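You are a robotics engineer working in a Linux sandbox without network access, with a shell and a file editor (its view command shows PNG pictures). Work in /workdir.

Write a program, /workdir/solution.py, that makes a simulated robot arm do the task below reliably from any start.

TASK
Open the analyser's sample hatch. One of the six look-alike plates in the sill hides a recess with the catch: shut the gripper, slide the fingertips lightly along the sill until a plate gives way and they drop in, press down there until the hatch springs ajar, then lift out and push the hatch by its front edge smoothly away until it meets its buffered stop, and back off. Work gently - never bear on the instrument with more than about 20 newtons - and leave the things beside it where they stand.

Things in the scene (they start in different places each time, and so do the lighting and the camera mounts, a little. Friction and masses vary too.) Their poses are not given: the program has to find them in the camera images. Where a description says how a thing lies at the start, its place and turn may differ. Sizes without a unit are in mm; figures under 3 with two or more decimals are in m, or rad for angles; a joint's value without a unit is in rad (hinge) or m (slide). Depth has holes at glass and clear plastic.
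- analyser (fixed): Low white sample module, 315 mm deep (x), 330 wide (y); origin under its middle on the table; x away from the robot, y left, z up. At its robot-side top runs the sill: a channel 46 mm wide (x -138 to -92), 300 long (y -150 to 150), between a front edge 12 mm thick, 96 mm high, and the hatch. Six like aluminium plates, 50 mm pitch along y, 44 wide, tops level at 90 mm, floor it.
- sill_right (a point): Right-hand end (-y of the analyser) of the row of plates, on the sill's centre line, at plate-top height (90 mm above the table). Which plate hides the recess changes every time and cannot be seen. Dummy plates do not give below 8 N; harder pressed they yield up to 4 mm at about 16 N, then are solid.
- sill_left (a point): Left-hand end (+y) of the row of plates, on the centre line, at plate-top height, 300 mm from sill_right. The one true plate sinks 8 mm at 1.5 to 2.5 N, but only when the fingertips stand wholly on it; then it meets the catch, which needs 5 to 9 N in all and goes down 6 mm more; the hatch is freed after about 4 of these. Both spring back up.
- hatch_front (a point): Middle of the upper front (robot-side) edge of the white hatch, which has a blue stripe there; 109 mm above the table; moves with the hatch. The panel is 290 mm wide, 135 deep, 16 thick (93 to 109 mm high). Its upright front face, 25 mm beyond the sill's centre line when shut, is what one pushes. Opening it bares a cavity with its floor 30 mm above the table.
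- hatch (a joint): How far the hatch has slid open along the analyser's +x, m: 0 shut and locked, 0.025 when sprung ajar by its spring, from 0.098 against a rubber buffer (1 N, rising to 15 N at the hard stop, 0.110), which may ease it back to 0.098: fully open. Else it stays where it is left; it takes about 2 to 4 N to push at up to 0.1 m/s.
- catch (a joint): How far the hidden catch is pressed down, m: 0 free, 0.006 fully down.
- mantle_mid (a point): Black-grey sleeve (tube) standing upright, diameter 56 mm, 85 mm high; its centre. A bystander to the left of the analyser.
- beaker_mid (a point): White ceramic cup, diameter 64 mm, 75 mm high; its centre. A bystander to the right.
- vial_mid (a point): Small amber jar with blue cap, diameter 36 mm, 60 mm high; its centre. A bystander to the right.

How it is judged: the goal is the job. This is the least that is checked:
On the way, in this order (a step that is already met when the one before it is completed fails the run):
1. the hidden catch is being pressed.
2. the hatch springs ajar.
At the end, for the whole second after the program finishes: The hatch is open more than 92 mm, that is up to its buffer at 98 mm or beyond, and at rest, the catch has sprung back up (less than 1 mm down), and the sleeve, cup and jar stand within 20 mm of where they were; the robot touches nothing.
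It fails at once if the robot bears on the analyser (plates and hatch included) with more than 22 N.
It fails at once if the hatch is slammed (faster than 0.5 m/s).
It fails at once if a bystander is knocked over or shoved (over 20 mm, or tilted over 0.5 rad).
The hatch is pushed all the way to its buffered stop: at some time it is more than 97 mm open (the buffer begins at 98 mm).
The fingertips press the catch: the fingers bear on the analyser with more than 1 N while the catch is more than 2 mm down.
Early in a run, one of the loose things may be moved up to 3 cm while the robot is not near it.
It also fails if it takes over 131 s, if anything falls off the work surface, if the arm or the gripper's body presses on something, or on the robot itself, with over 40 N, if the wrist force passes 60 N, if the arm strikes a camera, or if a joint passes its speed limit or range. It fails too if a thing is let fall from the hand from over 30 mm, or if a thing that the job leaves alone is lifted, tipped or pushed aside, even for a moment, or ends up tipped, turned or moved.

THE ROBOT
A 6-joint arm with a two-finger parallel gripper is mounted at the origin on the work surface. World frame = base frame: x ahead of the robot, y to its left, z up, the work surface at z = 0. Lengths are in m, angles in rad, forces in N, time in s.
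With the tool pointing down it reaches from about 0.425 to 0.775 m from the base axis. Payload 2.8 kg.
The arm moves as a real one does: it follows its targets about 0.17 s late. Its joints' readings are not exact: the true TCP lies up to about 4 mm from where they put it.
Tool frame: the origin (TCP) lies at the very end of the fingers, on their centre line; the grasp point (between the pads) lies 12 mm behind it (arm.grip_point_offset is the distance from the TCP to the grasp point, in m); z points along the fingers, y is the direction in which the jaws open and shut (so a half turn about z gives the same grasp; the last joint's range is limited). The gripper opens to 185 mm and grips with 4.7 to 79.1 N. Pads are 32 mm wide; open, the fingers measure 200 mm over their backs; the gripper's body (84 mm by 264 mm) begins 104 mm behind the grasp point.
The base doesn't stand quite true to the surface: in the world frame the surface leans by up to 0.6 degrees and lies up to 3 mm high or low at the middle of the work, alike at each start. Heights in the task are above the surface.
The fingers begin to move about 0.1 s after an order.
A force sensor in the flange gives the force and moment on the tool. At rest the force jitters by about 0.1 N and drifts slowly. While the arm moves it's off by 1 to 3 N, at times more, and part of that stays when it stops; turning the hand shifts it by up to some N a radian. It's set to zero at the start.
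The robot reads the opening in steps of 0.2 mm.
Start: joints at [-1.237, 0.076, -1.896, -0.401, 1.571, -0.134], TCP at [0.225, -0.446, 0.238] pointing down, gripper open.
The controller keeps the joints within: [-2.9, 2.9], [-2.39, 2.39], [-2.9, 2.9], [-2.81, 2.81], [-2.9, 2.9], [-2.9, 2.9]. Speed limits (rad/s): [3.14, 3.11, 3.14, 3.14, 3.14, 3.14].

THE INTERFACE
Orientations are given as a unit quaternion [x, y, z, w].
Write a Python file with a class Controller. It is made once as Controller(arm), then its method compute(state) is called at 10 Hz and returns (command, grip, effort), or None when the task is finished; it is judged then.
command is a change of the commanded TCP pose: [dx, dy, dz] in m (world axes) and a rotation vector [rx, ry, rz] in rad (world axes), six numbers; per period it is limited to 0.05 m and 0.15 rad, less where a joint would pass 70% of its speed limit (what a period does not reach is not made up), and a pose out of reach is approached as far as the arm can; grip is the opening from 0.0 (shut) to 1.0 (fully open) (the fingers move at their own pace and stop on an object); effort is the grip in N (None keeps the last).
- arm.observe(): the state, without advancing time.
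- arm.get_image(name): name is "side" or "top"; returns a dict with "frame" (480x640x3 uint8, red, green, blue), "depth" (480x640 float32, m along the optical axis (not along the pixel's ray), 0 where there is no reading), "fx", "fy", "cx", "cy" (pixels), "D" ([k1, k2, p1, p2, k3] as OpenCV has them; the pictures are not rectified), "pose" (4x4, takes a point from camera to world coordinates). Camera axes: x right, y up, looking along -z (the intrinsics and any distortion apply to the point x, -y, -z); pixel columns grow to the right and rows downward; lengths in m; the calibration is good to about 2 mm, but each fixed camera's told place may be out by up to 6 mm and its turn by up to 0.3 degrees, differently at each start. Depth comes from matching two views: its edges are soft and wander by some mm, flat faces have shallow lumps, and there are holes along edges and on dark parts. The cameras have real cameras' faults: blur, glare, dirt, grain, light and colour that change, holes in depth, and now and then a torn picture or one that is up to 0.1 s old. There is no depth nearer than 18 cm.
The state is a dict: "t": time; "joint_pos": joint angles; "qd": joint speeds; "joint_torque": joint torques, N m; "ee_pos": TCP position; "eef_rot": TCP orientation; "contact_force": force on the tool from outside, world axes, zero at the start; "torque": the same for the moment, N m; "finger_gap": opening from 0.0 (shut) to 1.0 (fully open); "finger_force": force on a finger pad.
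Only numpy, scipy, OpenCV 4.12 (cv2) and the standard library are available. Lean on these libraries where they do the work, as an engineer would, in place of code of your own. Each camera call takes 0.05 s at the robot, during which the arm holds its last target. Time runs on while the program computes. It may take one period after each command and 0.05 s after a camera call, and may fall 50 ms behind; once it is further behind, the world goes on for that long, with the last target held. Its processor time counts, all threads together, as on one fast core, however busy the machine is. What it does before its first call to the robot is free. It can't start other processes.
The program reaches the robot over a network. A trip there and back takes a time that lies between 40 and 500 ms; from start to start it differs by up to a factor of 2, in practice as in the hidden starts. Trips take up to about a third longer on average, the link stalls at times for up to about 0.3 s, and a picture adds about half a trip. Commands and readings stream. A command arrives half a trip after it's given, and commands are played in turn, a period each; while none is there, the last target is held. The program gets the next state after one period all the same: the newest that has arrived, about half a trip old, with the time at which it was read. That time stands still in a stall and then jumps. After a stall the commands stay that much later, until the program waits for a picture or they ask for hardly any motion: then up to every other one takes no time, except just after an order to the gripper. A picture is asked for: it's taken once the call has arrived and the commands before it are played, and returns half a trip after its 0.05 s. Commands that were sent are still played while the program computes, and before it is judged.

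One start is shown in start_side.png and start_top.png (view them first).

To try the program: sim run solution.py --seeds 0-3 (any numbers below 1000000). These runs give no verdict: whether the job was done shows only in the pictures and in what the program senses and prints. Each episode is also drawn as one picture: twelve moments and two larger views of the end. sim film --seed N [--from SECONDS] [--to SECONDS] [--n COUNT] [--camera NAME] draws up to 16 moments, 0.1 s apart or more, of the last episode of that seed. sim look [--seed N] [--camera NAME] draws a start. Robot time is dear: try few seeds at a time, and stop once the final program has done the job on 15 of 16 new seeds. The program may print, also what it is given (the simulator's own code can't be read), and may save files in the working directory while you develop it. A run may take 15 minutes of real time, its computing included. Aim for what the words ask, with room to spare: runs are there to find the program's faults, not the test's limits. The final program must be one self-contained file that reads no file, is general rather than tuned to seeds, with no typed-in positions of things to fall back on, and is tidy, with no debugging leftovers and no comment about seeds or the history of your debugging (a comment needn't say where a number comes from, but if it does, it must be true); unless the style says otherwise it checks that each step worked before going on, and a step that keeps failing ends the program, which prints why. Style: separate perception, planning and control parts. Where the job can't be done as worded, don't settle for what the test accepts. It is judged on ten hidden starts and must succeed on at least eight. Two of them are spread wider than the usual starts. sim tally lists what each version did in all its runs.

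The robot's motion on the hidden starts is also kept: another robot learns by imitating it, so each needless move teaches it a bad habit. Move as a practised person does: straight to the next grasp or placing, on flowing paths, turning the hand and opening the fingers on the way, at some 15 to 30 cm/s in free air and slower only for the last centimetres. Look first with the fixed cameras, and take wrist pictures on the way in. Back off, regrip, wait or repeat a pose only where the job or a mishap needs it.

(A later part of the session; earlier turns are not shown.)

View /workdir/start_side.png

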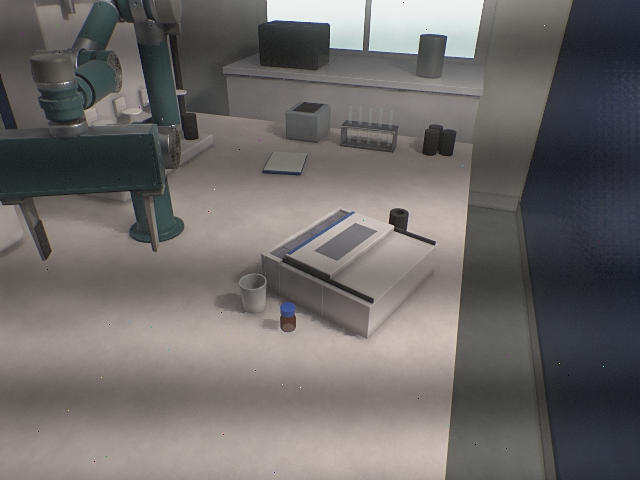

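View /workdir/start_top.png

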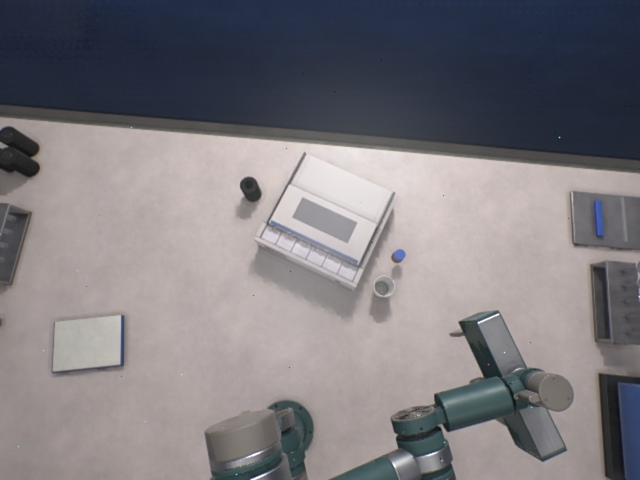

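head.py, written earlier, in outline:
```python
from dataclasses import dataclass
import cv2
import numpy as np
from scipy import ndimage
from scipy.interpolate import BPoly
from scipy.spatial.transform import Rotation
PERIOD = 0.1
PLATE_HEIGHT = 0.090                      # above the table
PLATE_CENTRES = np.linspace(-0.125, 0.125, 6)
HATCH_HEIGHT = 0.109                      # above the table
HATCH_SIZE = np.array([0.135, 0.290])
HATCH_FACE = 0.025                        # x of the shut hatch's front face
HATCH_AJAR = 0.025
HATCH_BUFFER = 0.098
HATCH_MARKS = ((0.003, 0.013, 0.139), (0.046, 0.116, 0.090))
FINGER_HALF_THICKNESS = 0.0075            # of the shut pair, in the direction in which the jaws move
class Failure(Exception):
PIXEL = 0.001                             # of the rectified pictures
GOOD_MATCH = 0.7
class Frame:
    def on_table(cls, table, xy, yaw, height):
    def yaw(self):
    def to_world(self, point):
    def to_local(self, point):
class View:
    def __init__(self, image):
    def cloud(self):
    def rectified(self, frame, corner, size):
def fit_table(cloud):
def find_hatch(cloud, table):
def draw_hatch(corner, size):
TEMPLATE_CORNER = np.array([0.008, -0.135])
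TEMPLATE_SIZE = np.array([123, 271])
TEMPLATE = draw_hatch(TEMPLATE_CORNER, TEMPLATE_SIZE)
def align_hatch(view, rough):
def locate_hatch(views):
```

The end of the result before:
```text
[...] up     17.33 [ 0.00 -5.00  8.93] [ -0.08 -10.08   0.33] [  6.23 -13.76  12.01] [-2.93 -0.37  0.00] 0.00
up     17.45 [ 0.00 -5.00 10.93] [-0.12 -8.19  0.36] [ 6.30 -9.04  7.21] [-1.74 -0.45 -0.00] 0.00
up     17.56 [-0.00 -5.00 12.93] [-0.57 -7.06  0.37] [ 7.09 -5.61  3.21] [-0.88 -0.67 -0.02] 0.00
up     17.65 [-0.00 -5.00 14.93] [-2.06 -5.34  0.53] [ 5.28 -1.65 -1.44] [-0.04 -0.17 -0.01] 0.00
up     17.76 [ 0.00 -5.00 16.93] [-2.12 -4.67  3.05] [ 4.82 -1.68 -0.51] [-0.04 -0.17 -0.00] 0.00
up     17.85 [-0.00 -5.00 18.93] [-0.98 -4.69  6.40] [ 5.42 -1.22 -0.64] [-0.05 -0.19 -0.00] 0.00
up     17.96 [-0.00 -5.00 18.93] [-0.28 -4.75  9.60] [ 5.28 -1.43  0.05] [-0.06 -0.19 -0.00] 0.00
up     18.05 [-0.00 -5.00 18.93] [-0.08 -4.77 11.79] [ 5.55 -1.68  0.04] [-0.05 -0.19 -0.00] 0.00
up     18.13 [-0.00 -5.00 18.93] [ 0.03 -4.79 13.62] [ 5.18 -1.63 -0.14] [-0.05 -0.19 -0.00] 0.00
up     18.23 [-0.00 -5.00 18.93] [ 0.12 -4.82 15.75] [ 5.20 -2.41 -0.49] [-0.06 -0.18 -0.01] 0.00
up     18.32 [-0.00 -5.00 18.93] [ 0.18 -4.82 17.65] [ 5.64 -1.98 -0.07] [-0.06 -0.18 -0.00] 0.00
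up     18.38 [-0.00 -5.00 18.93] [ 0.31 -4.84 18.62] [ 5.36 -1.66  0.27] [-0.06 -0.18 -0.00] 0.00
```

```bash
cd /workdir; cp data/exp.pkl data/exp0.pkl; cat > kin.py <<'E'
import pickle,numpy as np
from scipy.optimize import least_squares
from scipy.spatial.transform import Rotation as Ro
np.set_printoptions(precision=4,suppress=True,linewidth=220,floatmode='fixed')
L=pickle.load(open('data/exp0.pkl','rb'))
q=np.array([r[7] for r in L]); p=np.array([r[3] for r in L]); c=np.array([r[2] for r in L]); tau=np.array([r[8] for r in L]); t=np.array([r[1] for r in L]); F=np.array([r[4] for r in L])
from head import *
d=pickle.load(open('data/cap_1.pkl','rb'))
for i in range(28,len(L),2): print(L[i][0],'%.2f'%t[i],np.round((q[i]-q[36])*1e3,2),np.round(tau[i],2),np.round(F[i]-F[36],1))
E
python3 kin.py | sed 's/00\([] ]\)/\1/g'
```

View /workdir/pics/film_17_0.png

```text
wait 3.52 [ -1.61 -32.03  16.16  44.70   1.29 -32.89] [  4.71 -17.97   8.51  -8.39  -0.80   0.71] [ 0.30  0.20 -0.70]
wait 3.75 [-0.34 -7.47  3.93 11.11  0.40 -7.66] [  5.03 -18.69   8.33  -8.24  -0.80   0.69] [-0.00 -0.00 -0.60]
wait 3.96 [-0.15 -1.13  0.61  1.47  0.12 -1.00] [  5.05 -17.12   7.94  -8.20  -0.81   0.69] [ 0.00 -0.30  0.20]
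wait 4.14 [-0.05 -0.34  0.16  0.14  0.05 -0.10] [  5.04 -16.37   7.78  -8.18  -0.80   0.71] [-0.30 -0.40  0.00]
wait 4.36 [0.00 0.00 0.00 0.00 0.00 0.00] [  5.04 -16.38   7.76  -8.18  -0.80   0.70] [0.00 0.00 0.00]
down 4.57 [ 0.02  0.13 -0.04 -0.01 -0.01 -0.00] [  5.05 -16.36   7.77  -8.17  -0.79   0.71] [ 0.00 -0.20  0.10]
down 4.77 [ 0.01  0.16 -0.05 -0.01 -0.02  0.00] [  5.04 -16.35   7.76  -8.18  -0.79   0.70] [-0.20 -0.30 -0.10]
down 4.96 [ 0.01  0.21 -0.08 -0.01 -0.01  0.00] [  5.04 -15.93   7.64  -8.37  -0.80   0.69] [-0.10 -0.10  0.10]
down 5.13 [ 0.01  1.31 -0.70 -1.90 -0.02 -0.00] [  5.02 -16.13   7.67  -8.19  -0.80   0.70] [-0.30 -0.50  0.00]
down 5.36 [ 0.01  3.52 -1.91 -5.15 -0.02 -0.00] [  4.97 -16.32   7.68  -8.20  -0.81   0.68] [-0.10 -0.20  0.50]
down 5.57 [ 0.01  5.55 -3.04 -8.32 -0.02  0.00] [  4.91 -16.33   7.64  -8.21  -0.80   0.66] [-0.10 -0.60  0.20]
down 5.72 [  0.01   7.03  -3.84 -10.62  -0.02  -0.00] [  4.86 -16.34   7.62  -8.19  -0.80   0.64] [ 0.10 -0.20 -0.10]
down 5.97 [  0.01   9.50  -5.18 -14.45  -0.01   0.00] [  4.76 -16.37   7.58  -8.19  -0.81   0.62] [ 0.20 -0.50  0.40]
down 6.14 [  0.02  11.25  -6.13 -17.13  -0.02  -0.00] [  4.67 -16.40   7.55  -8.19  -0.81   0.59] [-0.00 -0.10  0.10]
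down 6.35 [  0.01  13.33  -7.23 -20.31  -0.02  -0.01] [  4.55 -16.41   7.52  -8.20  -0.81   0.56] [ 0.10 -0.00  0.30]
down 6.56 [  0.01  15.42  -8.33 -23.50  -0.01   0.00] [  4.41 -16.45   7.48  -8.20  -0.80   0.53] [-0.00 -0.50 -0.10]
down 6.76 [  0.01  17.43  -9.37 -26.56  -0.01   0.00] [  4.26 -16.47   7.45  -8.20  -0.82   0.48] [-0.10 -0.10  0.30]
down 6.96 [  0.01  19.46 -10.41 -29.61  -0.02   0.00] [  4.09 -16.49   7.42  -8.19  -0.81   0.44] [-0.20 -0.00  0.10]
down 7.15 [  0.01  21.39 -11.40 -32.55  -0.01   0.00] [  3.93 -16.52   7.40  -8.20  -0.82   0.40] [-0.30 -0.00  0.10]
down 7.35 [  0.01  23.42 -12.43 -35.61  -0.02   0.00] [  3.73 -16.55   7.35  -8.19  -0.82   0.35] [0.20 0.20 0.40]
down 7.56 [  0.01  25.54 -13.49 -38.78  -0.02  -0.00] [  3.51 -16.57   7.33  -8.19  -0.82   0.29] [ 0.30 -0.10  0.10]
down 7.76 [  0.01  27.58 -14.51 -41.85  -0.02  -0.00] [  3.27 -16.59   7.30  -8.19  -0.82   0.23] [ 0.20  0.20 -0.00]
down 7.97 [  0.02  29.72 -15.56 -45.03  -0.02   0.01] [  3.02 -16.62   7.26  -8.20  -0.82   0.17] [ 0.20 -0.10  0.00]
hold 8.14 [  0.02  31.08 -16.43 -47.68  -0.03  -0.01] [  2.82 -13.52   7.28  -8.26  -0.82   0.12] [-6.50  1.60  9.30]
hold 8.37 [  0.02  32.67 -17.70 -50.99  -0.04  -0.01] [  2.80 -12.97   7.43  -8.30  -0.82   0.11] [-7.50  1.30 10.00]
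hold 8.56 [  0.02  34.48 -18.63 -53.81  -0.05  -0.01] [  2.78 -12.97   7.48  -8.26  -0.82   0.11] [-8.10  1.70 11.40]
hold 8.76 [  0.02  35.11 -18.97 -54.81  -0.05  -0.01] [  2.78 -12.60   7.46  -8.28  -0.82   0.11] [-8.60  1.80 11.70]
reg 8.94 [  0.02  35.14 -19.01 -54.92  -0.05  -0.01] [  2.77 -12.54   7.47  -8.28  -0.83   0.11] [-8.50  1.60 11.60]
reg 9.17 [  0.02  35.15 -19.02 -54.93  -0.06  -0.01] [  2.78 -12.53   7.46  -8.30  -0.83   0.10] [-8.80  1.60 11.70]
reg 9.35 [  0.02  35.14 -19.02 -54.93  -0.06  -0.01] [  2.78 -12.79   7.51  -8.25  -0.83   0.11] [-8.60  1.60 11.60]
reg 9.57 [  0.02  35.15 -19.02 -54.93  -0.06  -0.01] [  2.78 -14.90   8.00  -7.58  -0.83   0.11] [-8.70  1.70 11.90]
reg 9.74 [  0.02  35.14 -19.02 -54.93  -0.06  -0.01] [  2.79 -16.85   8.46  -6.88  -0.82   0.12] [-9.20  1.60 11.70]
reg 9.97 [  0.03  35.15 -19.02 -54.93  -0.06  -0.01] [  2.80 -19.34   9.06  -5.96  -0.83   0.12] [-8.90  1.50 11.40]
reg 10.13 [  0.02  35.14 -19.02 -54.93  -0.06  -0.01] [  2.80 -21.19   9.52  -5.27  -0.82   0.12] [-8.60  1.40 11.60]
reg 10.32 [  0.02  35.14 -19.03 -54.92  -0.06  -0.01] [  2.81 -23.32  10.05  -4.48  -0.82   0.12] [-8.90  1.70 11.90]
reg 10.54 [  0.02  35.15 -19.02 -54.93  -0.05  -0.00] [  2.82 -25.68  10.63  -3.60  -0.82   0.11] [-8.70  1.70 11.70]
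reg 10.75 [  0.02  35.15 -19.02 -54.93  -0.05  -0.01] [  2.83 -28.01  11.20  -2.74  -0.82   0.13] [-9.10  1.70 11.60]
slide 10.94 [  0.02  35.13 -18.97 -54.79  -0.05  -0.01] [  2.84 -30.19  11.74  -2.12  -0.82   0.13] [-6.80  1.10 11.80]
slide 11.16 [  0.02  35.12 -18.91 -54.60  -0.04  -0.01] [  2.84 -32.62  12.36  -1.61  -0.82   0.13] [-5.00  0.60 11.90]
slide 11.33 [  0.01  34.30 -18.88 -53.96  -0.03  -0.00] [  3.84 -30.99  12.64  -1.36  -0.82   0.20] [-3.00  0.10 11.10]
slide 11.56 [  2.64  33.07 -18.87 -53.78  -4.62   3.62] [  8.86 -31.43   9.77  -1.51   1.04   0.76] [-4.10 -6.70 10.20]
slide 11.75 [  7.75  31.76 -18.83 -53.81  -6.63  10.44] [  9.94 -31.45   6.72  -1.86   1.60   0.75] [-1.20 -9.30  8.10]
slide 11.96 [ 17.40  30.36 -19.68 -51.72  -4.16  18.69] [  6.93 -35.23   5.19  -1.85   1.58   0.72] [ 1.20 -3.40  2.80]
slide 12.12 [ 25.51  26.95 -22.49 -48.44  -0.57  25.32] [  5.46 -35.35   6.80  -2.54   1.03   0.71] [ 0.60 -1.50  0.90]
slide 12.34 [ 34.44  24.48 -24.62 -47.54   0.37  33.62] [  5.08 -36.06   7.19  -3.00   0.78   0.71] [-0.00 -0.20  0.00]
slide 12.54 [ 41.54  23.13 -26.04 -47.53   0.37  41.17] [  5.19 -36.04   7.18  -3.89   0.74   0.71] [ 0.10 -0.20 -0.00]
slide 12.75 [ 49.10  22.34 -27.73 -47.53   0.36  49.00] [  5.18 -36.05   7.19  -5.57   0.72   0.71] [-0.30 -0.60  0.30]
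slide 12.97 [ 57.17  21.77 -29.44 -47.53   0.36  57.15] [  5.18 -36.04   7.19  -8.13   0.71   0.71] [ 0.30 -0.80  0.40]
slide 13.13 [ 63.43  21.40 -30.68 -49.58   0.36  63.41] [  5.16 -36.01   7.18  -8.17   0.73   0.72] [-0.10 -0.50  0.40]
slide 13.35 [ 71.61  20.98 -32.19 -51.65   0.36  71.58] [  5.16 -36.00   7.18  -8.18   0.75   0.72] [ 0.00 -0.60  0.20]
slide 13.55 [ 79.16  20.64 -33.48 -52.90   0.36  79.13] [  5.17 -35.98   7.17  -8.19   0.79   0.72] [-0.30 -0.20 -0.10]
slide 13.77 [ 87.35  20.35 -34.75 -53.96   0.37  87.33] [  5.17 -35.95   7.17  -8.19   0.85   0.72] [ 0.00 -0.50  0.20]
slide 13.95 [ 94.29  20.16 -35.72 -54.72   0.37  94.28] [  5.16 -35.93   7.16  -8.19   0.92   0.72] [-0.70 -0.50  0.10]
slide 14.13 [101.26  20.03 -36.61 -55.43   0.81 101.25] [  5.14 -35.92   7.15  -8.18   0.79   0.72] [-0.00 -0.30 -0.10]
slide 14.36 [109.82  19.92 -37.57 -56.24   0.81 109.80] [  5.16 -35.90   7.15  -8.18   0.77   0.71] [-0.10 -0.70 -0.20]
slide 14.55 [117.05  19.84 -38.20 -56.97   0.77 117.11] [  5.40 -35.62   6.95  -8.07   0.75   0.72] [-0.10 -1.00  0.40]
slide 14.77 [125.20  19.81 -38.80 -57.72   0.72 125.37] [  5.78 -35.15   6.63  -7.87   0.76   0.73] [ 0.20 -1.40  1.30]
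slide 14.93 [131.51  19.80 -39.20 -58.23   0.68 131.75] [  6.07 -34.48   6.38  -7.72   0.80   0.73] [ 0.20 -2.30  1.50]
slide 15.17 [140.45  19.79 -39.68 -58.78   0.62 140.68] [  6.41 -33.06   6.11  -7.56   0.91   0.74] [-0.60 -2.80  2.50]
slide 15.33 [146.94  19.79 -40.00 -58.99   0.61 147.08] [  6.48 -31.68   6.08  -7.52   0.99   0.74] [-0.10 -2.90  2.30]
slide 15.56 [155.64  19.79 -40.23 -59.23   0.60 155.71] [  6.55 -29.26   6.00  -7.48   1.14   0.73] [ 0.00 -3.70  2.70]
slide 15.76 [163.42  19.79 -40.35 -59.28   0.62 163.41] [  6.41 -26.47   6.12  -7.54   1.29   0.72] [ 0.80 -2.50  2.40]
slide 15.97 [171.60  19.81 -40.40 -59.26   0.87 171.41] [  6.07 -22.82   6.46  -7.66   1.27   0.73] [ 0.10 -1.70  1.30]
slide 16.14 [178.46  19.81 -40.42 -59.24   1.48 178.15] [  5.73 -19.00   7.08  -7.79   1.08   0.73] [ 0.20 -1.40  1.10]
slide 16.32 [185.05  19.81 -40.41 -59.25   1.48 184.89] [  5.78 -14.33   8.08  -7.92   1.02   0.73] [-0.20 -1.60  1.20]
slide 16.56 [192.95  20.77 -40.30 -60.85   1.03 194.14] [  8.87 -12.86   9.66  -6.52   1.02   0.75] [-0.10 -7.30  6.70]
slide 16.73 [199.11  21.05 -40.27 -61.34   0.62 200.88] [  9.27 -12.12  10.43  -6.17   1.24   0.76] [ 0.10 -7.80  8.10]
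up 16.95 [206.87  21.34 -40.23 -61.83  -0.64 209.25] [ 10.27 -11.18  11.63  -5.69   1.67   0.75] [  0.60 -10.40   9.80]
up 17.17 [214.65  21.48 -40.19 -61.99  -1.74 217.62] [ 11.16 -10.25  13.21  -5.18   2.08   0.74] [  0.60 -11.60  11.90]
up 17.33 [220.64  21.55 -40.17 -62.01  -2.41 223.98] [ 11.15 -11.75  14.98  -4.28   2.31   0.73] [  0.90 -12.20  12.00]
up 17.56 [225.59  20.70 -37.40 -55.21  -0.87 227.42] [  7.25 -35.65  16.57  -1.27   1.73   0.68] [ 1.70 -4.10  3.20]
up 17.76 [228.27  10.76 -32.28 -34.56   2.50 227.58] [  4.71 -37.04  20.71  -2.79   0.62   0.75] [-0.60 -0.20 -0.50]
up 17.96 [228.39  -2.41 -23.39 -17.52   2.50 227.58] [  4.29 -35.53  20.19  -2.69   0.32   0.79] [-0.10  0.10  0.10]
up 18.13 [228.39 -11.90 -17.76  -3.20   2.50 227.58] [  3.55 -35.79  20.54  -2.72   0.04   0.83] [-0.20 -0.10 -0.10]
up 18.32 [228.39 -21.55 -11.94  11.93   2.50 228.01] [  2.79 -34.81  20.51  -2.81  -0.27   0.64] [ 0.30 -0.50 -0.10]
```

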